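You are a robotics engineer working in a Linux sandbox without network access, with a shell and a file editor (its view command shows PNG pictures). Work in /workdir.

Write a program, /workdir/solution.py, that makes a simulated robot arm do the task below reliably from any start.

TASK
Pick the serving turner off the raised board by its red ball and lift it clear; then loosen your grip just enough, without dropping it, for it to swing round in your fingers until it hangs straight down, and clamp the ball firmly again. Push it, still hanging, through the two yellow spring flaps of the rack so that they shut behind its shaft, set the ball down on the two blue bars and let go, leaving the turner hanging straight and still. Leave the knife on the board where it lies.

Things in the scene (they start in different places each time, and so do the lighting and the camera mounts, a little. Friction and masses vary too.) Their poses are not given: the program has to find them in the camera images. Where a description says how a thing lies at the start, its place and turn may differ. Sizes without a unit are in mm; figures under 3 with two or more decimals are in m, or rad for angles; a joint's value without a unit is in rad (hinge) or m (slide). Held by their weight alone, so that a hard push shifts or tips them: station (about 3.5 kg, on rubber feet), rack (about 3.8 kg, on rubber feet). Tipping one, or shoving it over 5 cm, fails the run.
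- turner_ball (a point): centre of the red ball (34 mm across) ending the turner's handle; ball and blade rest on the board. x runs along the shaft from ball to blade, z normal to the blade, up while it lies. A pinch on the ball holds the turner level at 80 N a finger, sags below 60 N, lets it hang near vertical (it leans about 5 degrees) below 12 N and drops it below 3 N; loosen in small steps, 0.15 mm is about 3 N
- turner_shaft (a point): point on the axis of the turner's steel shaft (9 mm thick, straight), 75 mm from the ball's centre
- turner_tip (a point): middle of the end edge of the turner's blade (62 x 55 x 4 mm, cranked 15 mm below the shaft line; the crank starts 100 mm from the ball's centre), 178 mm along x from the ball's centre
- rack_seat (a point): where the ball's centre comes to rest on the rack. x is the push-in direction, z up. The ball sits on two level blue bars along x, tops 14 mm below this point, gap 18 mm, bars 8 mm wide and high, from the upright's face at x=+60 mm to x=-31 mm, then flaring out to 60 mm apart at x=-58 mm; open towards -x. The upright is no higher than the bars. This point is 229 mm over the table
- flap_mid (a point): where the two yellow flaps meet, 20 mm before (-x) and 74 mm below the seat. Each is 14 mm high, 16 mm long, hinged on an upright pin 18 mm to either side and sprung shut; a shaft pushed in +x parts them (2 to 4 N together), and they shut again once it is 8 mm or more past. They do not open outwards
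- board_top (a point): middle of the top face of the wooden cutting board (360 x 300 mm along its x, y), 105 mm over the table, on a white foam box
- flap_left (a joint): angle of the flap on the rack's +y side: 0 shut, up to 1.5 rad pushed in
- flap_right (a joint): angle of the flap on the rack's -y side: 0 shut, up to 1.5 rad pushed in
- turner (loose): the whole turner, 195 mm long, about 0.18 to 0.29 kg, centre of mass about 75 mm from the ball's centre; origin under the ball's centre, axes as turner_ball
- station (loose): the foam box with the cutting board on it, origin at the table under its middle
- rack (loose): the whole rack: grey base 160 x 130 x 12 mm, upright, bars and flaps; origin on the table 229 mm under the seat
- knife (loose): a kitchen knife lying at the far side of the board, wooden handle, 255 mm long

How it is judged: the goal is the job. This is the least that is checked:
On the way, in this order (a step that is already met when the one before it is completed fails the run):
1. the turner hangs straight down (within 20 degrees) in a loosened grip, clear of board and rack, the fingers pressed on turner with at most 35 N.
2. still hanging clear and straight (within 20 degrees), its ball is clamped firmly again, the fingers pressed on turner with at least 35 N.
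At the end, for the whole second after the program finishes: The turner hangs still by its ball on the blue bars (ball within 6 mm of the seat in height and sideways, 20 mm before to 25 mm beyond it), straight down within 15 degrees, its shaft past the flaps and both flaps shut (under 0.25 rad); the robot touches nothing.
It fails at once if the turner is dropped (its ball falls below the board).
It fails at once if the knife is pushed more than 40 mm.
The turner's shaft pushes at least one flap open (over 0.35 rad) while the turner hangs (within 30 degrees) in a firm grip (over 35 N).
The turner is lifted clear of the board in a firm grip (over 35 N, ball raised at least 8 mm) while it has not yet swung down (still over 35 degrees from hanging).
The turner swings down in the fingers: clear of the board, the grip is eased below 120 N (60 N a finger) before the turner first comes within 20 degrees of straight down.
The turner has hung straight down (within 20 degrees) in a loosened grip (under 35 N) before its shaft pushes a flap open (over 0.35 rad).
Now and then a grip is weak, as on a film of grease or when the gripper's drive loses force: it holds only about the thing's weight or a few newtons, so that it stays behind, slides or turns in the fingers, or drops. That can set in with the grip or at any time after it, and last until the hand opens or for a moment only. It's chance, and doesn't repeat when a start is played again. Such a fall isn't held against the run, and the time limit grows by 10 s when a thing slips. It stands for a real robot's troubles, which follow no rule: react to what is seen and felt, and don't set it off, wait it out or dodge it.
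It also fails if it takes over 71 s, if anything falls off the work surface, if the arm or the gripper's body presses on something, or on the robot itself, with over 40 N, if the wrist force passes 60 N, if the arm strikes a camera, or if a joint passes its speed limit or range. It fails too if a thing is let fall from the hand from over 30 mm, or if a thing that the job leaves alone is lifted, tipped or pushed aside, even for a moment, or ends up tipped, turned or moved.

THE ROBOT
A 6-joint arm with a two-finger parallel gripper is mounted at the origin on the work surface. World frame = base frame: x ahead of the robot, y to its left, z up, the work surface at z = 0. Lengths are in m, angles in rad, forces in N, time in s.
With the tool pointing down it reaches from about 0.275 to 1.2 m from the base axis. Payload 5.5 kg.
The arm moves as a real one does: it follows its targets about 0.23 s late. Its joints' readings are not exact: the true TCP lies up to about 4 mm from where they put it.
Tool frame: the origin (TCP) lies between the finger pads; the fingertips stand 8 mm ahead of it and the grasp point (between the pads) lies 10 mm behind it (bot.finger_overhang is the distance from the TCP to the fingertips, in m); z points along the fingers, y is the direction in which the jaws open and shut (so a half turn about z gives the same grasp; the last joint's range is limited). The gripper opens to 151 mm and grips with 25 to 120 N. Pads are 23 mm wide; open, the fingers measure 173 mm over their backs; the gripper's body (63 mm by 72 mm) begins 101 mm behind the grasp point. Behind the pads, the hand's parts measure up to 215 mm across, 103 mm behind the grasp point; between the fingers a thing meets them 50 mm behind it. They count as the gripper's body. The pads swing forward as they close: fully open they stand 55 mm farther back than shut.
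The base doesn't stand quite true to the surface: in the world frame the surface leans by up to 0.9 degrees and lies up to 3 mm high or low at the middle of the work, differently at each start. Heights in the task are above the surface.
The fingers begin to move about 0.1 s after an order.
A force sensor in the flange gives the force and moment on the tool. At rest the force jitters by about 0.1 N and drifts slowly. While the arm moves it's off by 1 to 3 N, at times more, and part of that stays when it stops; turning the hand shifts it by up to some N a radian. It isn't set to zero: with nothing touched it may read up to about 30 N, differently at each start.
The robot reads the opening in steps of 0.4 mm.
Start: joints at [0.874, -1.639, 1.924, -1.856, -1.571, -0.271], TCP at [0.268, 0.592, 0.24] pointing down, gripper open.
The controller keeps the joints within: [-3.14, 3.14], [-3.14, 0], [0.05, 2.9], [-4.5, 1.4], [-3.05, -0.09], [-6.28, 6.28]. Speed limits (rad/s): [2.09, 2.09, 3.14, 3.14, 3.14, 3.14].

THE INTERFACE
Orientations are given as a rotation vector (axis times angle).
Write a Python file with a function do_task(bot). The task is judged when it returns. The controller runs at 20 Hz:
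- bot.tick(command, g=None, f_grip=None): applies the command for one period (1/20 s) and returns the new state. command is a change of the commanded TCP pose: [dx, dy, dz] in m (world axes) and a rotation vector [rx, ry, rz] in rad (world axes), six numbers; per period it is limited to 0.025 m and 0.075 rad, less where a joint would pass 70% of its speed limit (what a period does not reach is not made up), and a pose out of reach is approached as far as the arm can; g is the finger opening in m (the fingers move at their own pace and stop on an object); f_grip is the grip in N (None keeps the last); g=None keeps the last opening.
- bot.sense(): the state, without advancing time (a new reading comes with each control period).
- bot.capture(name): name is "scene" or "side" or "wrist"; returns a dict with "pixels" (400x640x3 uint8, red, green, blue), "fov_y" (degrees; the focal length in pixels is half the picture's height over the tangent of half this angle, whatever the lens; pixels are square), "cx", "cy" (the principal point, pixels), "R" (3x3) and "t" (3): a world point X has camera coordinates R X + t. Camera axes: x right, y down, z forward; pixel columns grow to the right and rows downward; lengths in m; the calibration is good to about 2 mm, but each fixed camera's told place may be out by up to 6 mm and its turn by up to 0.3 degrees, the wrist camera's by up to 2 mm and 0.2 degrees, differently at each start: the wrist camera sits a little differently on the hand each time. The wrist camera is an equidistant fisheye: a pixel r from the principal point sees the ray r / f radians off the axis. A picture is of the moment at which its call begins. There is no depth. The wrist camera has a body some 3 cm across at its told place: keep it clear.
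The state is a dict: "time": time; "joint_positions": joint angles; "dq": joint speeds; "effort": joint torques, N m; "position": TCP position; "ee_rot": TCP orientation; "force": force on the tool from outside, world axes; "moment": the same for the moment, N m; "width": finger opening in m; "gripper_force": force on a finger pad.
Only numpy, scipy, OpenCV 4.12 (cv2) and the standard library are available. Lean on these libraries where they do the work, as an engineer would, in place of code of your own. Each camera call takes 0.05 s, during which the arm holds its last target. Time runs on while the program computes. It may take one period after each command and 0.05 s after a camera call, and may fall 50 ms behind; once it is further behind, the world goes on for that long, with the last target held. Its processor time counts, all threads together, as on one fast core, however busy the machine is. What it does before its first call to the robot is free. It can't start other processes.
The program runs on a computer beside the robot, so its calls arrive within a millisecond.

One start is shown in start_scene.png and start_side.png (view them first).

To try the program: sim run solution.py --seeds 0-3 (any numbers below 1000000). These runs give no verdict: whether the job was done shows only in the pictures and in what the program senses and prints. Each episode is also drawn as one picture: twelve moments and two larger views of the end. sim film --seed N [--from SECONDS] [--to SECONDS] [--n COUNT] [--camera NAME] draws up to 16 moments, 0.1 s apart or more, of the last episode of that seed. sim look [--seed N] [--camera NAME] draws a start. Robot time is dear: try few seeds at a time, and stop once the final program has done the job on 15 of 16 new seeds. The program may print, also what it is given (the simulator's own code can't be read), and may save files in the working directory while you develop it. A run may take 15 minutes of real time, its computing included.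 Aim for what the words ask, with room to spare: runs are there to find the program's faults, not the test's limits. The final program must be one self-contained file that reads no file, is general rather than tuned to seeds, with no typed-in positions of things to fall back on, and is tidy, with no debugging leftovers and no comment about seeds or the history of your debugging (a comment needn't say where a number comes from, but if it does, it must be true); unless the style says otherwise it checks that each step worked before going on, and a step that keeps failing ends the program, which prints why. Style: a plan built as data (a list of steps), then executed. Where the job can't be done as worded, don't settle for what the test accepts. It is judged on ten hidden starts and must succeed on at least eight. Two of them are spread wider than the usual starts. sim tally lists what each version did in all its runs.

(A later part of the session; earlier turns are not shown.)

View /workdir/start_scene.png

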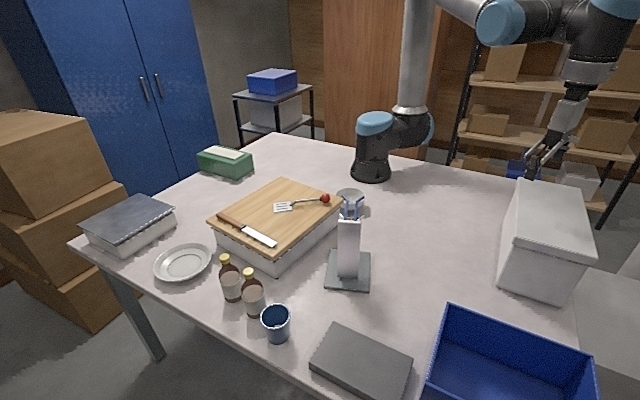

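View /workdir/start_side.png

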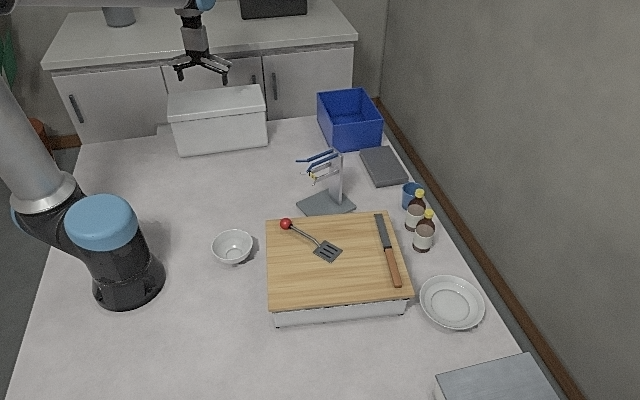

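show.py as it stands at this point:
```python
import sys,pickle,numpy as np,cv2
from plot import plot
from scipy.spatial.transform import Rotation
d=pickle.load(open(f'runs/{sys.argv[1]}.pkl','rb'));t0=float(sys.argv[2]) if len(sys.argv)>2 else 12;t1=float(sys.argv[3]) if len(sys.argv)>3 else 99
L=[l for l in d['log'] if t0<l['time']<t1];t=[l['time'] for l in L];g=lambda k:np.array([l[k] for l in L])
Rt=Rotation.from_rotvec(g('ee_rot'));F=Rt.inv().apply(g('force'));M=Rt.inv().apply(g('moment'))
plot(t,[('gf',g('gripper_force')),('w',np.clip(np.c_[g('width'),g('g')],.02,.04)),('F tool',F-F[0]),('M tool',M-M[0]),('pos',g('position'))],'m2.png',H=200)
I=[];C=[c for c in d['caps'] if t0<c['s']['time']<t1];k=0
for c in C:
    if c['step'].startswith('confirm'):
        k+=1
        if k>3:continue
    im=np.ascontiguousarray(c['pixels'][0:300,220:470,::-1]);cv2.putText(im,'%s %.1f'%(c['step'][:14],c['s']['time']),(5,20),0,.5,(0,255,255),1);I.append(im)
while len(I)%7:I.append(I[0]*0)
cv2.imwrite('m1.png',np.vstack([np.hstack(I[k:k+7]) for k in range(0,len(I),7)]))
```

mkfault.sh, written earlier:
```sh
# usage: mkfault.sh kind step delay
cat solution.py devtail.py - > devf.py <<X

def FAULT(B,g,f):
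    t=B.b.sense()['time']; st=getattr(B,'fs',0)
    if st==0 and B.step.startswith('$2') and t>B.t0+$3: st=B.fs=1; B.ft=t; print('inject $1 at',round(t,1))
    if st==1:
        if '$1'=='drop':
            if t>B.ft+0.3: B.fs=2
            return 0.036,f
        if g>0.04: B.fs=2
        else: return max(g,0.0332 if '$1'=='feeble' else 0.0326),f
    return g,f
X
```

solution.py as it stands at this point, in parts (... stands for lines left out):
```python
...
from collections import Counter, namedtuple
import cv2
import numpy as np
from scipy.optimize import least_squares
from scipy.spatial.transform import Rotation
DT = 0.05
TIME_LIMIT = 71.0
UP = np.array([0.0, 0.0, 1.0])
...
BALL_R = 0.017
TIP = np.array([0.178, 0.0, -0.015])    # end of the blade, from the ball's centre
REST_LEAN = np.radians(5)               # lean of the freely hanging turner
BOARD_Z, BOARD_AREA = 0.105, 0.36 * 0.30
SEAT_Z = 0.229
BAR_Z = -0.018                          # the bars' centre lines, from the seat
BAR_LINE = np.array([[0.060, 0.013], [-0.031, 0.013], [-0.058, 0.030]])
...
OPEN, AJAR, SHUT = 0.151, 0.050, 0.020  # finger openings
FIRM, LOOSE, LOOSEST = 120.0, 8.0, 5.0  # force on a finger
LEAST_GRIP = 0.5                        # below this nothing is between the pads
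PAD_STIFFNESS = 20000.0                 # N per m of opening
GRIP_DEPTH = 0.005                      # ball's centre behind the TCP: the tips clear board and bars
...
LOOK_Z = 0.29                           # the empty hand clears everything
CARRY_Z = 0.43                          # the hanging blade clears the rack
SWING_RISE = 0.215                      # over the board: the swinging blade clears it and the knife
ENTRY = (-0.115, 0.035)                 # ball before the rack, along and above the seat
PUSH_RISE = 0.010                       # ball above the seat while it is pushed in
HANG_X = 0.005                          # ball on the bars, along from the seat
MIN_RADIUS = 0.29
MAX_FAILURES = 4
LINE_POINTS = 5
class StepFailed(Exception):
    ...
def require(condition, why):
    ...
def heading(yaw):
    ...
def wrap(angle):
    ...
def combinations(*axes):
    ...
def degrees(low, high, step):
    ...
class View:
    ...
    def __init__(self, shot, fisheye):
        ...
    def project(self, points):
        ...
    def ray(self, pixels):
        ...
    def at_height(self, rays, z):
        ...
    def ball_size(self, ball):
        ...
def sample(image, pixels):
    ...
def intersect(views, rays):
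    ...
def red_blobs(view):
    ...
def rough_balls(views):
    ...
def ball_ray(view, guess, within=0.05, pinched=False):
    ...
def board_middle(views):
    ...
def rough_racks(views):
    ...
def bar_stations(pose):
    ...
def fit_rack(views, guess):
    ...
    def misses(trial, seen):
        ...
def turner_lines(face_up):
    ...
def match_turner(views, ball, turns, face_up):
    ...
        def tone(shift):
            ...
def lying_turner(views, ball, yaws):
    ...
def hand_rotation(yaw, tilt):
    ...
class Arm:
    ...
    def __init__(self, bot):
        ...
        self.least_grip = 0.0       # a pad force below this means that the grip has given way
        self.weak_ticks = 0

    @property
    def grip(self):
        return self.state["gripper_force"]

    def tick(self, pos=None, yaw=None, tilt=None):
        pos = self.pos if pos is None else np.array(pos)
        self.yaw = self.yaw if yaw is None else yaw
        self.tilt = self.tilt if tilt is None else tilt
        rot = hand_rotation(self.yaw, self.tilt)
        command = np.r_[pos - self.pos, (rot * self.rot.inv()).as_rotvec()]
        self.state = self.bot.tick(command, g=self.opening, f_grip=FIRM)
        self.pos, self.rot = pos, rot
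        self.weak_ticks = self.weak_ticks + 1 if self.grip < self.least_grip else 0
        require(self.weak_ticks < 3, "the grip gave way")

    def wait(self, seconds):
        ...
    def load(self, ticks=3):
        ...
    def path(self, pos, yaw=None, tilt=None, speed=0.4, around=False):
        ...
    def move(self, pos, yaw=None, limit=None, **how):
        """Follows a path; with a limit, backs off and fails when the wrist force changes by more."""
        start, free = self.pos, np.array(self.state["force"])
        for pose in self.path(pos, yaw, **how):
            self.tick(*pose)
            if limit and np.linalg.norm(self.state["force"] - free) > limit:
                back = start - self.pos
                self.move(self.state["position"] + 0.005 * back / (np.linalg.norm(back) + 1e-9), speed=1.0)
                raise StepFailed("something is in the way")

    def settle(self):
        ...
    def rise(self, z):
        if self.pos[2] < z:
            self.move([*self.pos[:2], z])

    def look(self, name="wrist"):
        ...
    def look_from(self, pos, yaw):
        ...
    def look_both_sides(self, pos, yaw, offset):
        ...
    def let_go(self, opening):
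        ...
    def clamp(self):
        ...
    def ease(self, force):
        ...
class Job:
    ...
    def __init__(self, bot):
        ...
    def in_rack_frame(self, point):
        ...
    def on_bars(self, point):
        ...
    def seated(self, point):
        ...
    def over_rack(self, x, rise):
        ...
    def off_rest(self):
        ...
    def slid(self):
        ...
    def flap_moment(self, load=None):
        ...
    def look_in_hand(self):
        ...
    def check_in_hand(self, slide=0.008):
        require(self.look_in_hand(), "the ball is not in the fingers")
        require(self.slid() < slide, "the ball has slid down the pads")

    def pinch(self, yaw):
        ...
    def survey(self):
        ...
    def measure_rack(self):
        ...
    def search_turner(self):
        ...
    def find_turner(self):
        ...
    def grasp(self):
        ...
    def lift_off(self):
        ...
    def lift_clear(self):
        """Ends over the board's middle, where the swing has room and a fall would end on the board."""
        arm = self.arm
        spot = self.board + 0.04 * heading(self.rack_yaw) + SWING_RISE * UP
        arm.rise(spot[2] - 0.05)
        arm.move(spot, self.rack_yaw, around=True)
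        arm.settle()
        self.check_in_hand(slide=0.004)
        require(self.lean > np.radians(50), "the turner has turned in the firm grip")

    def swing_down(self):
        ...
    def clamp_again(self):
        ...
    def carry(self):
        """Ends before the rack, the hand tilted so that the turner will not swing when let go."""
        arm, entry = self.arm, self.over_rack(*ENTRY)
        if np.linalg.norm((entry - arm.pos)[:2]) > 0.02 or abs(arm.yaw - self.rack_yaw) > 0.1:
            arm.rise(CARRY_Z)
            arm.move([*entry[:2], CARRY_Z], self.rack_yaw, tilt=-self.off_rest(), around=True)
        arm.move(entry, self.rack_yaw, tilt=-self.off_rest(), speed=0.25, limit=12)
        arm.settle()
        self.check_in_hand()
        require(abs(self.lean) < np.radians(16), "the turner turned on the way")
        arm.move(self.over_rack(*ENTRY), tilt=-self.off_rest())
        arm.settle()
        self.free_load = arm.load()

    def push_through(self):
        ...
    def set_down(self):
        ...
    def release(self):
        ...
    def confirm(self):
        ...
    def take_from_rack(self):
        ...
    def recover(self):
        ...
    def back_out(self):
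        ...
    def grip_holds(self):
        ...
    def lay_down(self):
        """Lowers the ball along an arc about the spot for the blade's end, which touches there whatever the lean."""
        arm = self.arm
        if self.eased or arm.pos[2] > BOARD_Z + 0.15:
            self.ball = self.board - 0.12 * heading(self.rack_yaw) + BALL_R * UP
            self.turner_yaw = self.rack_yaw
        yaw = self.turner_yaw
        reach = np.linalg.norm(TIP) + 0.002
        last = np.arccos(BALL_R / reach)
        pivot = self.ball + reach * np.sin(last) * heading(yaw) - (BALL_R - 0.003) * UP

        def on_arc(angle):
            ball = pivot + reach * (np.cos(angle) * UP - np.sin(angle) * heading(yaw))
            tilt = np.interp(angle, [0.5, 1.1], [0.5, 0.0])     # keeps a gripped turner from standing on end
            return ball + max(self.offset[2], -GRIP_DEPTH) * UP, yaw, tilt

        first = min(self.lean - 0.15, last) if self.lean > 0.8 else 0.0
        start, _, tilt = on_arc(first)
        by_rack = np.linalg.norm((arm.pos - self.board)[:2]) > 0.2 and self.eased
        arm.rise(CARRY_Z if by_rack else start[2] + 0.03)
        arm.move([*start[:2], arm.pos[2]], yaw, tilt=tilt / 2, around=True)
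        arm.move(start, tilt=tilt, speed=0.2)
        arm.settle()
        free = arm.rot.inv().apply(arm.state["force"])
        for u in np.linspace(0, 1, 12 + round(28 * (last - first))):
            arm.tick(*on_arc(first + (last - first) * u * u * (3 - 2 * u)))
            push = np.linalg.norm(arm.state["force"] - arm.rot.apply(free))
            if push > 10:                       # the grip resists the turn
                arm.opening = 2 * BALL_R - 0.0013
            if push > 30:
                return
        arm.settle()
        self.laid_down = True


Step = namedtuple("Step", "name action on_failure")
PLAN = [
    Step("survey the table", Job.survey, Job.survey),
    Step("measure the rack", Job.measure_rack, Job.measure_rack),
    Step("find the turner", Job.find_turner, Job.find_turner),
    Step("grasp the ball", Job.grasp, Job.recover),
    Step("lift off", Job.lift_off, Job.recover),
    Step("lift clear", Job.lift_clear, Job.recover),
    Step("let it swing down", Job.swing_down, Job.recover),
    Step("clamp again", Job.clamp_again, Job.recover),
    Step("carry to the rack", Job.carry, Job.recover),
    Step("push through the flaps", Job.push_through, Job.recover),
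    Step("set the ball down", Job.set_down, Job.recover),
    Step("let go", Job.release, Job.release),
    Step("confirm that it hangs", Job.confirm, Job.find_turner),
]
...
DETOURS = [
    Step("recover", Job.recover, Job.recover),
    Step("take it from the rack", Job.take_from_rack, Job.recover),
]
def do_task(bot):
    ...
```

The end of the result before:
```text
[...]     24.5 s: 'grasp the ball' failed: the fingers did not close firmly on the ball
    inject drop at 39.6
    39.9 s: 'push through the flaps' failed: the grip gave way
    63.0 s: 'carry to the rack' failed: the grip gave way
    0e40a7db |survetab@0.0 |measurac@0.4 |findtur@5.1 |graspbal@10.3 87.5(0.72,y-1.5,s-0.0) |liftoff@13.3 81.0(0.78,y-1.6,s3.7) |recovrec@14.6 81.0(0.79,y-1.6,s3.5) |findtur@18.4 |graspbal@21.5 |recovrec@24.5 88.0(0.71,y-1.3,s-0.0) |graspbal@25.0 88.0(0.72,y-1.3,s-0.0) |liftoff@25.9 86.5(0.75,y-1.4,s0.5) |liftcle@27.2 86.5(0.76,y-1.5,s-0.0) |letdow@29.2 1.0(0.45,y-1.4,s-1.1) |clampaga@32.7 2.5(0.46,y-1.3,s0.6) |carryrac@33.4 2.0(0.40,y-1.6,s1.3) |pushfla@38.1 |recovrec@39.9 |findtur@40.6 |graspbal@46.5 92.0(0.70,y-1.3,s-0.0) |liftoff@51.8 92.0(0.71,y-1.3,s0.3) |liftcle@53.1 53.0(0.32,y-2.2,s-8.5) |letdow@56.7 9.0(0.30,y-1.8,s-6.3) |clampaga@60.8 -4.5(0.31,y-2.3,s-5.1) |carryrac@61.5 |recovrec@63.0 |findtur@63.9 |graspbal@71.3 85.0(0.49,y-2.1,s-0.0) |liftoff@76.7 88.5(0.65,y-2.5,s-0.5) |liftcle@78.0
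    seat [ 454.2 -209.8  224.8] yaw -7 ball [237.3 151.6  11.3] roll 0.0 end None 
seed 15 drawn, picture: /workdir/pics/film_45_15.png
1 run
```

```bash
cd /workdir; python3 show.py 0e40a7db 37 66
```

View /workdir/m1.png

View /workdir/m2.png

View /workdir/pics/film_45_15.png

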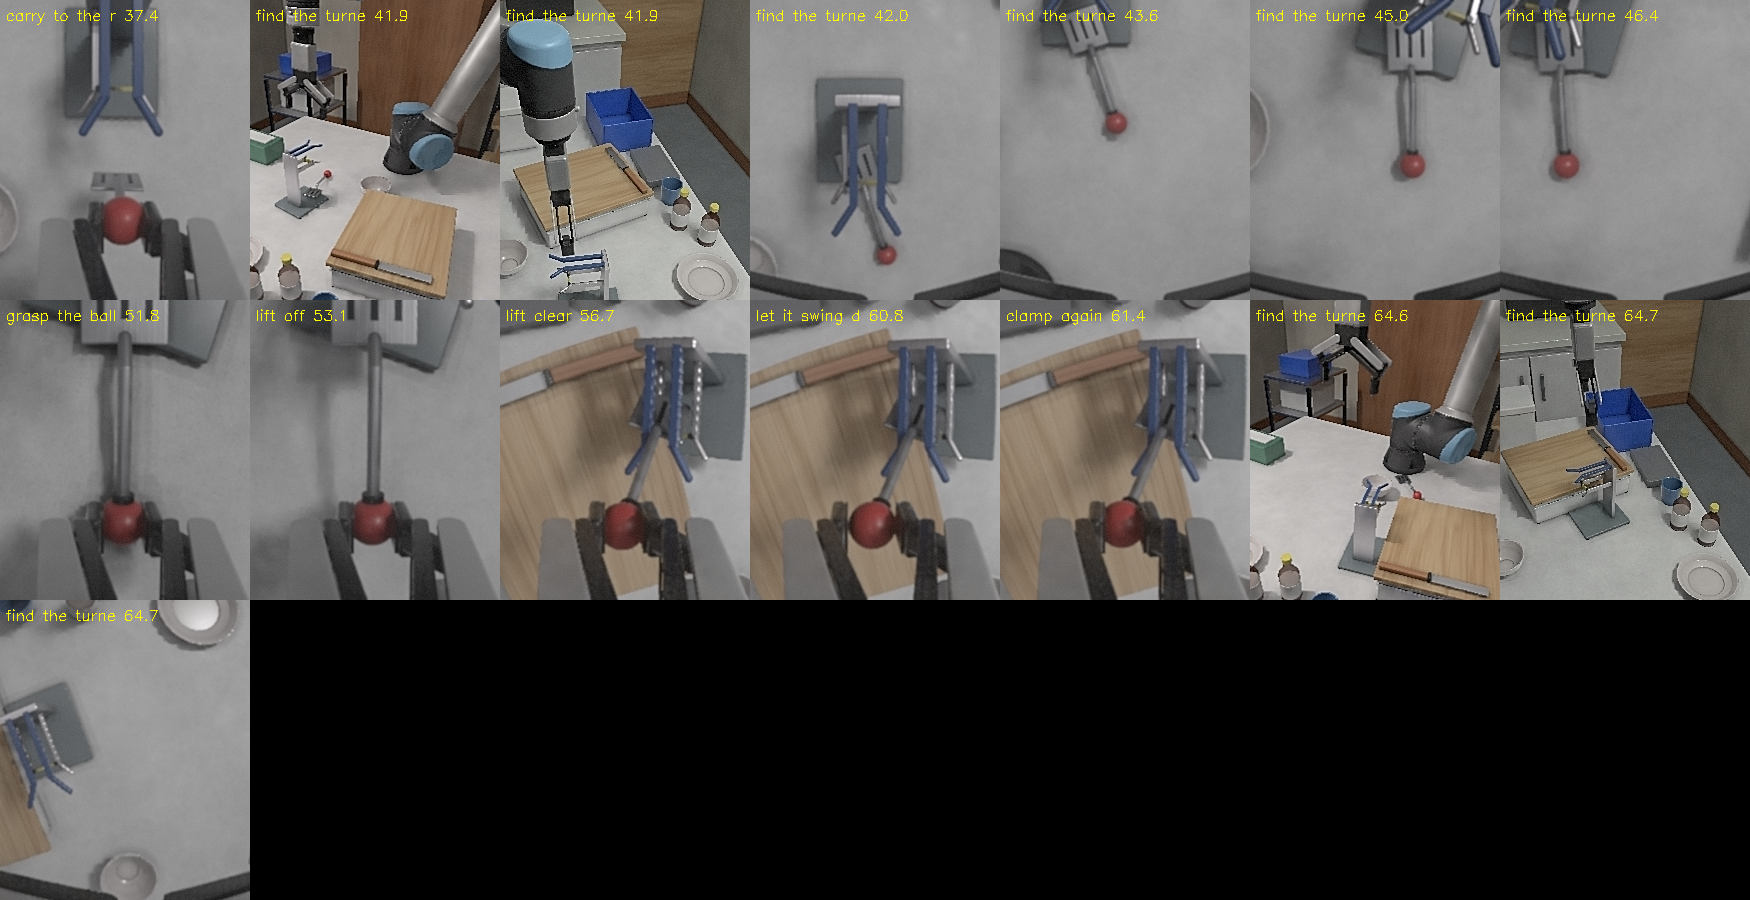

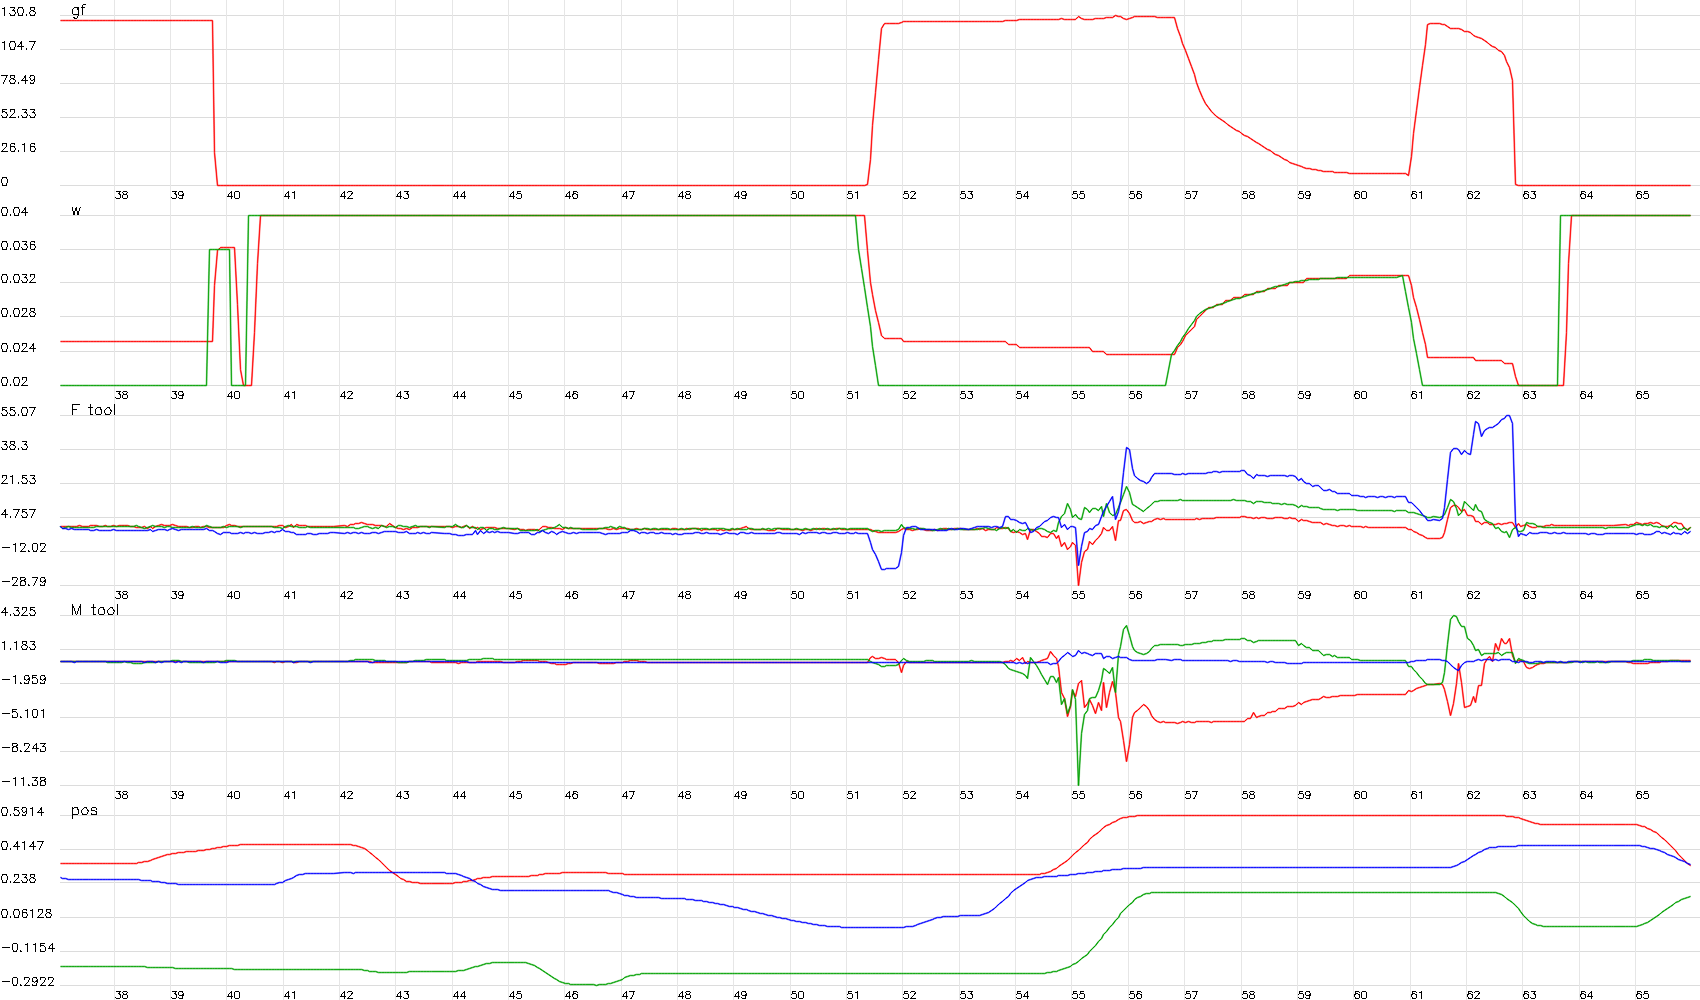

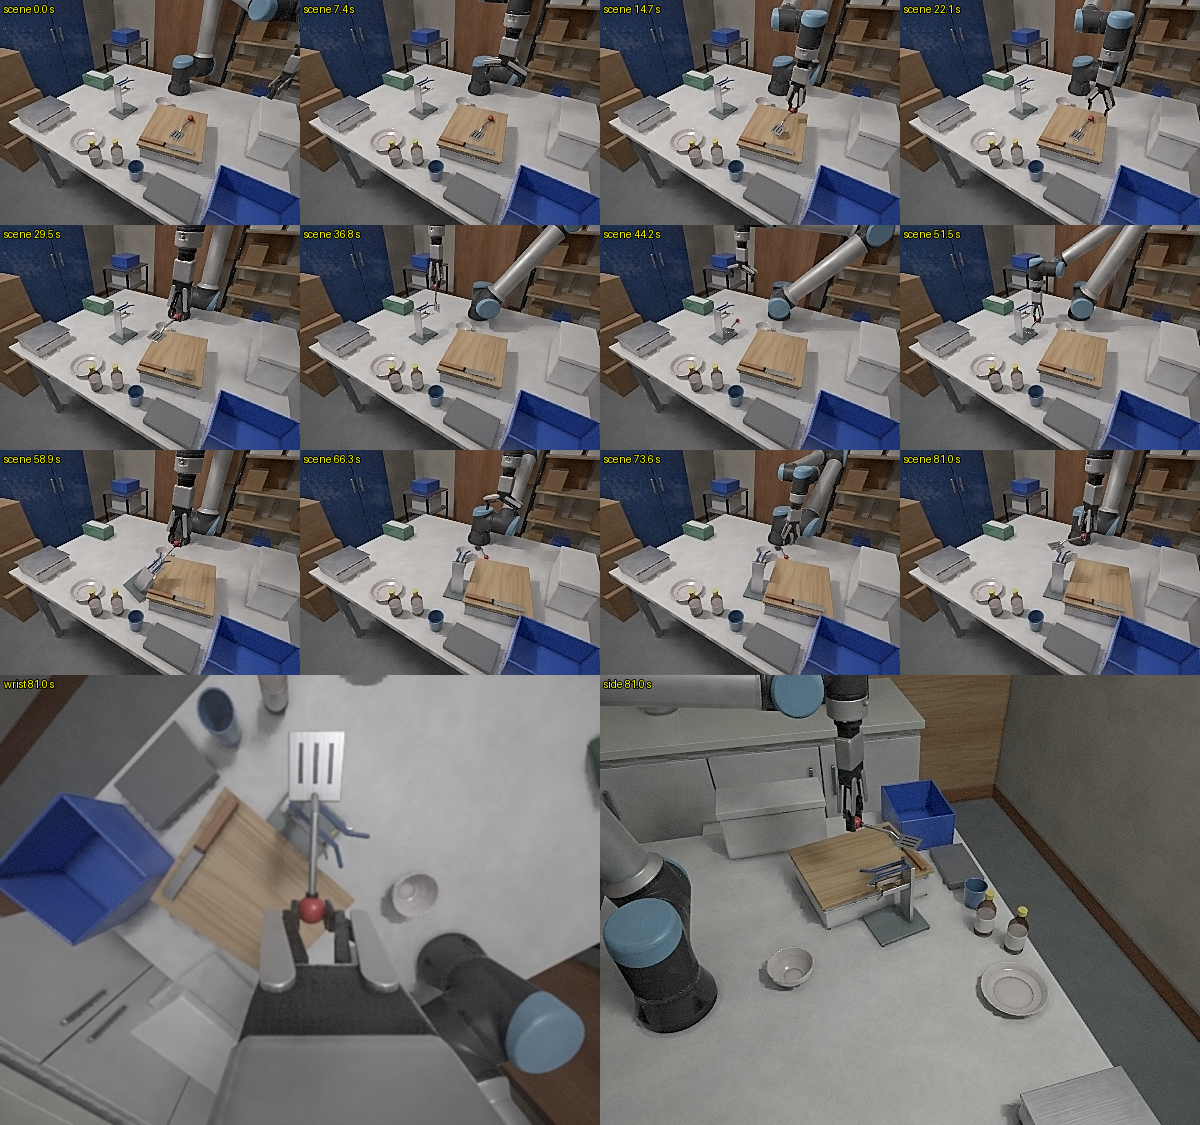

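```bash
cd /workdir; python3 - <<'E'
s=open('solution.py').read()
def rep(a,b,n=1):
    global s
    assert s.count(a)==n,(a,s.count(a))
    s=s.replace(a,b)
rep('''    def tick(self, pos=None''','''    @property
    def tool_force(self):
        """The wrist force in tool axes, in which the sensor's offset stays nearly the same."""
        return Rotation.from_rotvec(self.state["ee_rot"]).inv().apply(self.state["force"])

    def tick(self, pos=None''')
rep('start, free = self.pos, np.array(self.state["force"])','start, free = self.pos, self.tool_force')
rep('if limit and np.linalg.norm(self.state["force"] - free) > limit:','if limit and np.linalg.norm(self.tool_force - free) > limit:')
rep('free = arm.rot.inv().apply(arm.state["force"])','free = arm.tool_force')
rep('push = np.linalg.norm(arm.state["force"] - arm.rot.apply(free))','push = np.linalg.norm(arm.tool_force - free)')
rep("self.move([*self.pos[:2], z])","self.move([*self.pos[:2], z], limit=12)")
rep('''        arm.rise(spot[2] - 0.05)
        arm.move(spot, self.rack_yaw, around=True)
''','''        x, y, _ = self.in_rack_frame(arm.pos + np.outer(np.linspace(0, TIP[0], 10), heading(arm.yaw))).T
        under = y[(np.abs(x) < 0.09) & (np.abs(y) < 0.08)]
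        if under.size:                          # it fell under the rack's bars: out sideways first
            side = np.copysign(1, under.mean())
            arm.move(arm.pos + side * (0.08 - (side * under).min()) * heading(self.rack_yaw + np.pi / 2), limit=10)
        arm.rise(spot[2] - 0.05)
        arm.move(spot, self.rack_yaw, around=True, limit=22)
''')
rep("tilt=-self.off_rest(), around=True)","tilt=-self.off_rest(), around=True, limit=22)")
rep("tilt=tilt / 2, around=True)","tilt=tilt / 2, around=True, limit=22)")
rep('require(self.slid() < slide, "the ball has slid down the pads")','require(-0.007 < self.slid() < slide, "the ball has slid along the pads")')
open('solution.py','w').write(s)
E
bash mkfault.sh drop "push" 1.45; sim run devf.py --seeds 15;  bash mkfault.sh drop "push" 1.72; sim run devf.py --seeds 16; sed -n '/^class Arm/,$p' solution.py
```

```text
seed 15: stopped at 71.00 s: out of time (71.0 s, 0.35 s of it while the program computed)
  peaks (forces smoothed over 0.04 s; joint_speed as a share of its limit): {'wrist_N': 18.96, 'joint_speed': 0.43}
  printed:
    inject drop at 27.0
    27.2 s: 'push through the flaps' failed: the grip gave way
    50.0 s: 'let it swing down' failed: the turner does not hang straight down
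    0e40a7db |survetab@0.0 |measurac@0.4 |findtur@5.1 |graspbal@10.3 87.5(0.70,y-1.5,s-0.0) |liftoff@13.3 87.0(0.72,y-1.4,s0.0) |liftcle@14.6 86.0(0.73,y-1.5,s-0.1) |letdow@16.7 1.0(0.50,y-1.4,s-1.4) |clampaga@20.2 2.5(0.50,y-1.4,s0.2) |carryrac@20.8 2.0(0.44,y-1.7,s0.7) |pushfla@25.5 |recovrec@27.2 |findtur@28.0 |graspbal@33.7 79.0(0.59,y-1.3,s-0.0) |liftoff@39.1 78.5(0.66,y-1.3,s0.1) |liftcle@40.4 77.5(0.67,y-1.4,s-1.1) |letdow@44.9 nan(0.23,y-1.3,s-1.7) nan(0.24,y-1.3,s-1.8) |recovrec@50.1 nan(0.24,y-1.4,s-1.9) nan(0.23,y-1.4,s-0.2) 31.0(0.34,y-1.5,s0.5) |findtur@58.5 |graspbal@61.6 88.0(0.71,y-1.6,s-0.0) |liftoff@64.7 86.5(0.76,y-1.5,s0.1) |liftcle@66.0 86.0(0.75,y-1.4,s-0.3) |letdow@68.1
    seat [ 454.2 -209.8  224.8] yaw -7 ball [434.8 212.8 121.3] roll 0.0 end None 
seed 15 drawn, picture: /workdir/pics/film_46_15.png
1 run
seed 16: stopped at 31.14 s: the force at the wrist passed 60 N (31.14 s, 0.28 s of it while the program computed)
  peaks (forces smoothed over 0.04 s; joint_speed as a share of its limit): {'wrist_N': 65.43, 'joint_speed': 0.43}
  printed:
    inject drop at 28.5
    28.8 s: 'push through the flaps' failed: the grip gave way
    30.2 s: 'push through the flaps' failed: the shaft is caught
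    0f7ef4df |survetab@0.0 |measurac@0.4 |findtur@3.9 |graspbal@10.0 89.0(0.68,y-0.3,s-0.0) |liftoff@13.0 86.0(0.71,y-0.4,s0.1) |liftcle@14.2 85.5(0.69,y-0.5,s-1.1) |letdow@17.9 7.0(0.56,y-0.7,s-3.1) |clampaga@21.6 6.5(0.56,y-0.7,s-1.5) |carryrac@22.3 6.5(0.50,y-0.6,s-1.3) |pushfla@26.7 |recovrec@28.8 -4.5(0.33,y-1.3,s-15.0) |pushfla@30.1 |recovrec@30.2 -4.0(0.32,y-0.9,s-14.3) |setdow@30.5 -4.0(0.33,y-1.5,s-14.5)
    seat [612.1 236.8 231.8] yaw 16 ball [ 586.7 -154.   128.5] roll 0.0 end None 
seed 16 drawn, picture: /workdir/pics/film_47_16.png
1 run
class Arm:
    """Keeps track of the commanded pose and moves it smoothly."""

    def __init__(self, bot):
        self.bot = bot
        self.state = bot.sense()
        self.pos = np.array(self.state["position"])
        self.rot = Rotation.from_rotvec(self.state["ee_rot"])
        x_axis = self.rot.apply([1, 0, 0])
        self.yaw, self.tilt = np.arctan2(x_axis[1], x_axis[0]), 0.0
        self.opening = OPEN
        self.least_grip = 0.0       # a pad force below this means that the grip has given way
        self.weak_ticks = 0

    @property
    def grip(self):
        return self.state["gripper_force"]

    @property
    def tool_force(self):
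        """The wrist force in tool axes, in which the sensor's offset stays nearly the same."""
        return Rotation.from_rotvec(self.state["ee_rot"]).inv().apply(self.state["force"])

    def tick(self, pos=None, yaw=None, tilt=None):
        pos = self.pos if pos is None else np.array(pos)
        self.yaw = self.yaw if yaw is None else yaw
        self.tilt = self.tilt if tilt is None else tilt
        rot = hand_rotation(self.yaw, self.tilt)
        command = np.r_[pos - self.pos, (rot * self.rot.inv()).as_rotvec()]
        self.state = self.bot.tick(command, g=self.opening, f_grip=FIRM)
        self.pos, self.rot = pos, rot
        self.weak_ticks = self.weak_ticks + 1 if self.grip < self.least_grip else 0
        require(self.weak_ticks < 3, "the grip gave way")

    def wait(self, seconds):
        for _ in range(round(seconds / DT)):
            self.tick()

    def load(self, ticks=3):
        """Mean wrist force and moment (six numbers) while the arm holds still."""
        readings = []
        for _ in range(ticks):
            self.tick()
            readings.append(np.r_[self.state["force"], self.state["moment"]])
        return np.mean(readings, 0)

    def path(self, pos, yaw=None, tilt=None, speed=0.4, around=False):
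        """Poses along a straight line or, if around, along an arc about the base."""
        start = np.r_[self.pos, self.yaw, self.tilt]
        end = np.r_[pos, self.yaw if yaw is None else yaw, self.tilt if tilt is None else tilt]
        length, turn, tip = np.linalg.norm(end[:3] - start[:3]), *(end - start)[3:]
        sweep = 0.0                 # of the base joint, which the last joint has to make up for
        if around:
            for p in (start, end):
                p[:2] = np.hypot(p[0], p[1]), np.arctan2(p[1], p[0])
            end[0] = max(end[0], MIN_RADIUS)
            sweep = end[1] - start[1]
        at_top_speed = max(length / speed, abs(turn) / 1.35, abs(sweep), abs(turn - sweep) / 1.9)
        seconds = max(1.5 * at_top_speed, np.sqrt(5 * length), np.sqrt(2 * abs(tip)), DT)
        for u in np.linspace(0, 1, int(np.ceil(seconds / DT)) + 1)[1:]:
            p = start + (end - start) * u * u * (3 - 2 * u)
            yield (p[0] * heading(p[1]) + p[2] * UP if around else p[:3]), p[3], p[4]

    def move(self, pos, yaw=None, limit=None, **how):
        """Follows a path; with a limit, backs off and fails when the wrist force changes by more."""
        start, free = self.pos, self.tool_force
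        for pose in self.path(pos, yaw, **how):
            self.tick(*pose)
            if limit and np.linalg.norm(self.tool_force - free) > limit:
                back = start - self.pos
                self.move(self.state["position"] + 0.005 * back / (np.linalg.norm(back) + 1e-9), speed=1.0)
                raise StepFailed("something is in the way")

    def settle(self):
        """Waits for the arm to arrive and takes over its pose if it has fallen short."""
        for k in range(20):
            self.tick()
            if k >= 3 and np.abs(self.state["dq"]).max() < 0.008:
                break
        rot = Rotation.from_rotvec(self.state["ee_rot"])
        if np.linalg.norm(self.state["position"] - self.pos) > 0.002 or (rot * self.rot.inv()).magnitude() > 0.01:
            self.pos, self.rot = np.array(self.state["position"]), rot
            x_axis = rot.apply([1, 0, 0])
            self.yaw += wrap(np.arctan2(x_axis[1], x_axis[0]) - self.yaw)

    def rise(self, z):
        if self.pos[2] < z:
            self.move([*self.pos[:2], z], limit=12)

    def look(self, name="wrist"):
        return View(self.bot.capture(name), fisheye=name == "wrist")

    def look_from(self, pos, yaw):
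        self.move(pos, yaw, tilt=0.0, around=True)
        self.settle()
        return self.look()

    def look_both_sides(self, pos, yaw, offset):
        """Two wrist pictures, from either side of a place, the nearer side first."""
        side = offset * heading(yaw + np.pi / 2)
        side *= 1 if side @ (self.pos - pos) > 0 else -1
        return [self.look_from(pos + side, yaw), self.look_from(pos - side, yaw)]

    def let_go(self, opening):
        self.least_grip, self.opening = 0.0, opening

    def clamp(self):
        """Closes smoothly to the full force; tells whether the ball is held firmly."""
        self.least_grip = 0.0
        for self.opening in np.linspace(min(self.state["width"], 2 * BALL_R + 0.002), SHUT, 8):
            self.tick()
        self.wait(0.2)
        firm = self.grip > 0.7 * FIRM and self.state["width"] < 2 * BALL_R
        self.least_grip = 0.5 * FIRM if firm else 0.0
        return firm

    def ease(self, force):
        """Opens in ever smaller steps until the pad force is down to this; tells whether it is."""
        self.least_grip = LEAST_GRIP
        self.opening = max(self.opening, self.state["width"] - 0.0005)
        for _ in range(120):
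            if abs(self.grip - force) < 0.1 * force:
                return True
            largest = np.interp(self.grip, [45, 65, 90], [0.0001, 0.00015, 0.0005])
            self.opening += np.clip(0.15 * (self.grip - force) / PAD_STIFFNESS, -0.0001, largest)
            self.tick()
        return False


# ---------------------------------------------------------------------------- the job

class Job:
    """What is known so far, and the steps. A step may return the step to go on with."""

    def __init__(self, bot):
        self.arm = Arm(bot)
        self.rack_guesses, self.ball_guesses = [], []
        self.board = self.seat = self.rack_yaw = None
        self.ball = self.turner_yaw = None      # where the turner lay when last seen
        self.roll = 0.0
        self.laid_down = False                  # the turner has just been put where self.ball says
        self.offset = None                      # held ball from the TCP, in tool axes
        self.lean = np.nan                      # held turner's lean against the hand
        self.free_load = np.zeros(6)            # wrist force and moment before the flaps are touched
        self.eased = self.hung = self.past_flaps = False

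    # Geometry and sensing shared by the steps.

    def in_rack_frame(self, point):
        return Rotation.from_euler("z", -self.rack_yaw).apply(point - self.seat)

    def on_bars(self, point):
        x, y, z = self.in_rack_frame(point)
        return -0.06 < x < 0.06 and abs(y) < 0.02 and abs(z) < 0.02

    def seated(self, point):
        x, y, _ = self.in_rack_frame(point)
        return -0.012 < x < 0.022 and abs(y) < 0.005

    def over_rack(self, x, rise):
        """TCP position that puts the held ball on the rack's centre line."""
        ball = self.seat + x * heading(self.rack_yaw) + rise * UP
        return ball - hand_rotation(self.rack_yaw, self.arm.tilt).apply(self.offset)

    def off_rest(self):
        """How far the held turner is from hanging freely, were the hand upright."""
        return self.lean - REST_LEAN * np.cos(self.roll)

    def slid(self):
        return self.offset[2] + GRIP_DEPTH

    def flap_moment(self, load=None):
        """Moment of the flaps on the wrist, positive while they push the shaft outwards."""
        moment = self.arm.state["moment"] if load is None else load[3:]
        return (moment - self.free_load[3:]) @ heading(self.rack_yaw + np.pi / 2)

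    def look_in_hand(self):
        """Updates offset and lean (nan if the blade is hidden); tells whether the ball is in the fingers."""
        view, state = self.arm.look(), self.arm.state
        tcp, hand = np.array(state["position"]), Rotation.from_rotvec(state["ee_rot"])
        ray = ball_ray(view, tcp + hand.apply([0, 0, -GRIP_DEPTH]), within=0.015, pinched=True)
        if ray is None:
            return False
        eye, ray = hand.inv().apply([view.eye - tcp, ray])
        depth = -GRIP_DEPTH                     # once gripped, a ball that shifts is taken to slide along the pads
        if self.offset is not None:
            depth = np.clip(eye[2] + ray[2] * (self.offset[0] - eye[0]) / ray[0], -0.02, 0.008)
        self.offset = eye + ray * (depth - eye[2]) / ray[2]
        poses = combinations(np.pi / 2 - degrees(-6, 95, 0.5), degrees(-4.5, 4.5, 1.5), [self.roll])
        turns = hand * Rotation.from_euler("x", np.pi) * Rotation.from_euler("YZX", poses)
        best, score = match_turner([view], tcp + hand.apply(self.offset), turns, face_up=self.roll == 0)
        self.lean = np.pi / 2 - poses[best, 0] if score > 0.25 else np.nan
        return True

    def check_in_hand(self, slide=0.008):
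        require(self.look_in_hand(), "the ball is not in the fingers")
        require(-0.007 < self.slid() < slide, "the ball has slid along the pads")

    def pinch(self, yaw):
        arm, target = self.arm, self.ball - GRIP_DEPTH * UP
        self.offset, self.eased, self.hung = None, False, False
        arm.let_go(AJAR)
        if np.linalg.norm(arm.pos - target) > 0.004:
            arm.move([*target[:2], max(target[2] + 0.04, arm.pos[2] - 0.04)], yaw)
            arm.settle()
        arm.move(target, yaw, speed=0.07, limit=8)
        arm.settle()
        require(arm.clamp(), "the fingers did not close firmly on the ball")
        self.check_in_hand()

    # The steps.

    def survey(self):
        views = [self.arm.look("scene"), self.arm.look("side")]
        self.rack_guesses, self.ball_guesses = rough_racks(views), rough_balls(views)
        require(self.rack_guesses, "the fixed cameras do not show the rack")
        self.board = board_middle(views)

    def measure_rack(self):
        require(self.rack_guesses, "no other place looks like the rack")
        guess = self.rack_guesses.pop(0)
        above = np.r_[guess[:2], LOOK_Z] - 0.07 * heading(guess[3])
        pose = fit_rack(self.arm.look_both_sides(above, guess[3], 0.07), guess)
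        require(pose is not None, "the bars are not where the fixed cameras put them")
        self.seat, self.rack_yaw = pose[:3], pose[3]

    def search_turner(self):
        """Rough place of the ball and heading of the turner."""
        arm = self.arm
        arm.rise(LOOK_Z)
        arm.let_go(OPEN)
        if not self.ball_guesses:
            arm.wait(0.7)
            self.ball_guesses = rough_balls([arm.look(name) for name in ("scene", "side", "wrist")])
        require(self.ball_guesses, "no camera shows the ball")
        ball = self.ball_guesses.pop(0)
        if self.on_bars(ball):
            return ball, self.rack_yaw
        view = arm.look_from(np.r_[ball[:2], LOOK_Z] - 0.04 * heading(arm.yaw), arm.yaw)
        ray = ball_ray(view, ball)
        require(ray is not None, "the ball is not where it seemed to be")
        ball = view.at_height(ray, ball[2])
        return ball, self.rack_yaw + wrap(lying_turner([view], ball, degrees(-180, 179, 1))[0] - self.rack_yaw)

    def find_turner(self):
        arm, known = self.arm, self.laid_down
        self.laid_down = False
        ball, yaw = (self.ball, self.turner_yaw) if known else self.search_turner()
        height = max(ball[2] + 0.07, 0.2)
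        arm.rise(height)
        arm.let_go(OPEN)
        views = arm.look_both_sides(np.r_[ball[:2], height], yaw, 0.06)
        rays = [ball_ray(view, ball) for view in views]
        require(all(ray is not None for ray in rays), "the ball is hidden")
        self.ball, miss = intersect(views, rays)
        require(miss < 0.002, "the two pictures of the ball disagree")
        self.ball_guesses = []
        if self.on_bars(self.ball):
            return Job.confirm if self.seated(self.ball) else Job.take_from_rack
        self.turner_yaw, self.roll = lying_turner(views, self.ball, yaw + degrees(-15, 15, 0.25))
        if abs(self.ball[2] - BALL_R - self.board[2]) < 0.02:
            self.board[2] = self.ball[2] - BALL_R

    def grasp(self):
        self.pinch(self.turner_yaw)

    def lift_off(self):
        arm = self.arm
        arm.move(arm.pos + 0.06 * UP, speed=0.12)
        arm.settle()
        self.check_in_hand(slide=0.003)
        require(self.lean > np.radians(75), "the turner sags in the firm grip")

    def lift_clear(self):
        """Ends over the board's middle, where the swing has room and a fall would end on the board."""
        arm = self.arm
        spot = self.board + 0.04 * heading(self.rack_yaw) + SWING_RISE * UP
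        x, y, _ = self.in_rack_frame(arm.pos + np.outer(np.linspace(0, TIP[0], 10), heading(arm.yaw))).T
        under = y[(np.abs(x) < 0.09) & (np.abs(y) < 0.08)]
        if under.size:                          # it fell under the rack's bars: out sideways first
            side = np.copysign(1, under.mean())
            arm.move(arm.pos + side * (0.08 - (side * under).min()) * heading(self.rack_yaw + np.pi / 2), limit=10)
        arm.rise(spot[2] - 0.05)
        arm.move(spot, self.rack_yaw, around=True, limit=22)
        arm.settle()
        self.check_in_hand(slide=0.004)
        require(self.lean > np.radians(50), "the turner has turned in the firm grip")

    def swing_down(self):
        arm = self.arm
        self.eased, self.hung = True, False
        for force in (LOOSE, LOOSEST):          # a light turner in grippy pads needs the second
            require(arm.ease(force), "the grip does not ease")
            arm.wait(0.6)
            self.check_in_hand()
            if abs(self.off_rest()) < np.radians(6):
                break
        require(abs(self.lean) < np.radians(16), "the turner does not hang straight down")
        self.hung = True

    def clamp_again(self):
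        require(self.arm.clamp(), "the fingers did not clamp the ball again")
        self.check_in_hand()
        require(abs(self.lean) < np.radians(16), "the turner turned as it was clamped")

    def carry(self):
        """Ends before the rack, the hand tilted so that the turner will not swing when let go."""
        arm, entry = self.arm, self.over_rack(*ENTRY)
        if np.linalg.norm((entry - arm.pos)[:2]) > 0.02 or abs(arm.yaw - self.rack_yaw) > 0.1:
            arm.rise(CARRY_Z)
            arm.move([*entry[:2], CARRY_Z], self.rack_yaw, tilt=-self.off_rest(), around=True, limit=22)
        arm.move(entry, self.rack_yaw, tilt=-self.off_rest(), speed=0.25, limit=12)
        arm.settle()
        self.check_in_hand()
        require(abs(self.lean) < np.radians(16), "the turner turned on the way")
        arm.move(self.over_rack(*ENTRY), tilt=-self.off_rest())
        arm.settle()
        self.free_load = arm.load()

    def push_through(self):
        """The flaps are felt as a moment on the wrist that comes and, once they have shut, is gone."""
        arm, felt = self.arm, self.past_flaps
        if self.in_rack_frame(arm.pos)[0] < -0.06:
            arm.move(self.over_rack(-0.055, PUSH_RISE), speed=0.12, limit=10)
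        for pose in arm.path(self.over_rack(HANG_X + 0.003, PUSH_RISE), speed=0.06):
            arm.tick(*pose)
            felt = felt or self.flap_moment() > 0.3
            if felt:                            # the shaft may be through already, so only a drop stops the push
                arm.least_grip = LEAST_GRIP
            require(np.linalg.norm(arm.state["force"] - self.free_load[:3]) < 12, "the shaft is caught")
        arm.settle()
        require(felt, "the flaps were not felt")
        require(abs(self.flap_moment(arm.load())) < 0.18, "the flaps have not shut behind the shaft")
        self.past_flaps = True

    def set_down(self):
        arm = self.arm
        arm.least_grip = 0.0                    # a ball that slips here lands where it belongs
        self.look_in_hand()
        free = arm.load()[2]
        arm.move(self.over_rack(HANG_X, 0.007))
        lowest = self.over_rack(HANG_X, -0.008)[2]
        while arm.state["force"][2] - free < 1.5 and arm.grip > LEAST_GRIP:
            require(arm.pos[2] > lowest, "the bars were not felt")
            arm.tick(arm.pos - 0.00025 * UP)
        arm.settle()

    def release(self):
        arm = self.arm
        arm.least_grip = 0.0
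        arm.opening = arm.state["width"]
        while arm.grip > 0.2 and arm.opening < 2 * BALL_R + 0.0003:     # slowly: the pads damp any swing
            arm.opening += np.interp(arm.grip, [3, 15, 60], [0.00003, 0.0001, 0.0005])
            arm.tick()
        arm.let_go(AJAR)
        arm.wait(0.3)
        require(arm.state["width"] > AJAR - 0.003, "the fingers did not open")
        arm.move(arm.pos + 0.06 * UP, speed=0.15)
        arm.settle()

    def confirm(self):
        """The ball rolls while the turner swings, so it is watched until it rests."""
        arm, places = self.arm, []
        while True:
            view = arm.look()
            ray = ball_ray(view, self.seat, within=0.04)
            require(ray is not None, "the ball is not on the bars")
            places.append(view.at_height(ray, self.seat[2]))
            require(self.seated(places[-1]), "the ball is off its seat")
            if len(places) >= 7:
                if np.ptp(places[-7:], axis=0).max() < 0.0003:
                    return
                if arm.state["time"] > TIME_LIMIT - 2:
                    print("The turner still swings a little, and time is up.")
                    return
            arm.wait(0.1)

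    # The detours.

    def take_from_rack(self):
        """Takes hold of a turner that has come to hang on the bars off its seat."""
        x = self.in_rack_frame(self.ball)[0]
        self.past_flaps = x > 0
        self.pinch(self.rack_yaw)
        self.eased = self.hung = True
        self.arm.move(self.over_rack(x, PUSH_RISE), speed=0.05)
        self.arm.settle()
        self.free_load = self.arm.load()
        return Job.push_through

    def recover(self):
        """After a slip or a snag: goes on if the grip holds again, or else grips the turner afresh."""
        arm = self.arm
        arm.least_grip = 0.0
        arm.settle()
        holding = arm.grip > LEAST_GRIP and self.look_in_hand()
        x, y, z = self.in_rack_frame(arm.pos)
        in_rack = ENTRY[0] + 0.01 < x < 0.06 and abs(y) < 0.02 and abs(z) < ENTRY[1]
        if holding and in_rack and self.past_flaps:
            return Job.set_down
        lifted = np.linalg.norm(arm.pos - self.ball) > GRIP_DEPTH + 0.003
        if holding and lifted:
            firm = arm.clamp()
            arm.least_grip = LEAST_GRIP
            if in_rack and not self.back_out():
                return Job.push_through
            if firm and self.eased and self.grip_holds():
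                arm.least_grip = 0.5 * FIRM
                return Job.carry if self.hung and abs(self.lean) < np.radians(16) else Job.swing_down
            self.lay_down()
        arm.let_go(max(AJAR, arm.state["width"]))
        arm.wait(0.3)
        self.past_flaps = False
        return Job.grasp if holding and not lifted and not in_rack else Job.find_turner

    def back_out(self):
        """Draws the turner out of the rack, unless the flaps prove to have shut behind it."""
        arm = self.arm
        if self.in_rack_frame(arm.pos)[0] > -0.05:
            for pose in arm.path(self.over_rack(-0.055, PUSH_RISE), speed=0.05):
                arm.tick(*pose)
                if self.flap_moment() < -0.25:
                    self.past_flaps = True
                    return False
        arm.move(self.over_rack(*ENTRY), speed=0.15, limit=10)
        return True

    def grip_holds(self):
        """Tilts the hand and sees whether the turner goes with it."""
        arm, leans = self.arm, []
        for tilt in (0.0, 0.2):
            arm.move(arm.pos, tilt=tilt)
            arm.settle()
            require(self.look_in_hand(), "the ball is not in the fingers")
            leans.append(self.lean)
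        arm.move(arm.pos, tilt=0.0)
        hidden = np.isnan(leans).all()          # clamped leaning backwards, behind the ball
        return (hidden or abs(leans[1] - leans[0]) < np.radians(3)) and self.slid() < 0.007

    def lay_down(self):
        """Lowers the ball along an arc about the spot for the blade's end, which touches there whatever the lean."""
        arm = self.arm
        if self.eased or arm.pos[2] > BOARD_Z + 0.15:
            self.ball = self.board - 0.12 * heading(self.rack_yaw) + BALL_R * UP
            self.turner_yaw = self.rack_yaw
        yaw = self.turner_yaw
        reach = np.linalg.norm(TIP) + 0.002
        last = np.arccos(BALL_R / reach)
        pivot = self.ball + reach * np.sin(last) * heading(yaw) - (BALL_R - 0.003) * UP

        def on_arc(angle):
            ball = pivot + reach * (np.cos(angle) * UP - np.sin(angle) * heading(yaw))
            tilt = np.interp(angle, [0.5, 1.1], [0.5, 0.0])     # keeps a gripped turner from standing on end
            return ball + max(self.offset[2], -GRIP_DEPTH) * UP, yaw, tilt

        first = min(self.lean - 0.15, last) if self.lean > 0.8 else 0.0
        start, _, tilt = on_arc(first)
        by_rack = np.linalg.norm((arm.pos - self.board)[:2]) > 0.2 and self.eased
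        arm.rise(CARRY_Z if by_rack else start[2] + 0.03)
        arm.move([*start[:2], arm.pos[2]], yaw, tilt=tilt / 2, around=True, limit=22)
        arm.move(start, tilt=tilt, speed=0.2)
        arm.settle()
        free = arm.tool_force
        for u in np.linspace(0, 1, 12 + round(28 * (last - first))):
            arm.tick(*on_arc(first + (last - first) * u * u * (3 - 2 * u)))
            push = np.linalg.norm(arm.tool_force - free)
            if push > 10:                       # the grip resists the turn
                arm.opening = 2 * BALL_R - 0.0013
            if push > 30:
                return
        arm.settle()
        self.laid_down = True


Step = namedtuple("Step", "name action on_failure")

PLAN = [
    Step("survey the table", Job.survey, Job.survey),
    Step("measure the rack", Job.measure_rack, Job.measure_rack),
    Step("find the turner", Job.find_turner, Job.find_turner),
    Step("grasp the ball", Job.grasp, Job.recover),
    Step("lift off", Job.lift_off, Job.recover),
    Step("lift clear", Job.lift_clear, Job.recover),
    Step("let it swing down", Job.swing_down, Job.recover),
    Step("clamp again", Job.clamp_again, Job.recover),
    Step("carry to the rack", Job.carry, Job.recover),
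    Step("push through the flaps", Job.push_through, Job.recover),
    Step("set the ball down", Job.set_down, Job.recover),
    Step("let go", Job.release, Job.release),
    Step("confirm that it hangs", Job.confirm, Job.find_turner),
]

# Steps off the straight path; each returns the step to go on with.
DETOURS = [
    Step("recover", Job.recover, Job.recover),
    Step("take it from the rack", Job.take_from_rack, Job.recover),
]


def do_task(bot):
    job, failures = Job(bot), Counter()
    steps = {step.action: step for step in PLAN + DETOURS}
    following = {a.action: b.action for a, b in zip(PLAN, PLAN[1:])}
    action = PLAN[0].action
    while action:
        step = steps[action]
        try:
            action = step.action(job) or following.get(action)
        except StepFailed as why:
            failures[step.name] += 1
            print(f"{job.arm.state['time']:.1f} s: '{step.name}' failed: {why}")
            if failures[step.name] >= MAX_FAILURES:
                print(f"Giving up: '{step.name}' failed {MAX_FAILURES} times.")
                return
            action = step.on_failure
    print("The turner hangs on the rack.")
```

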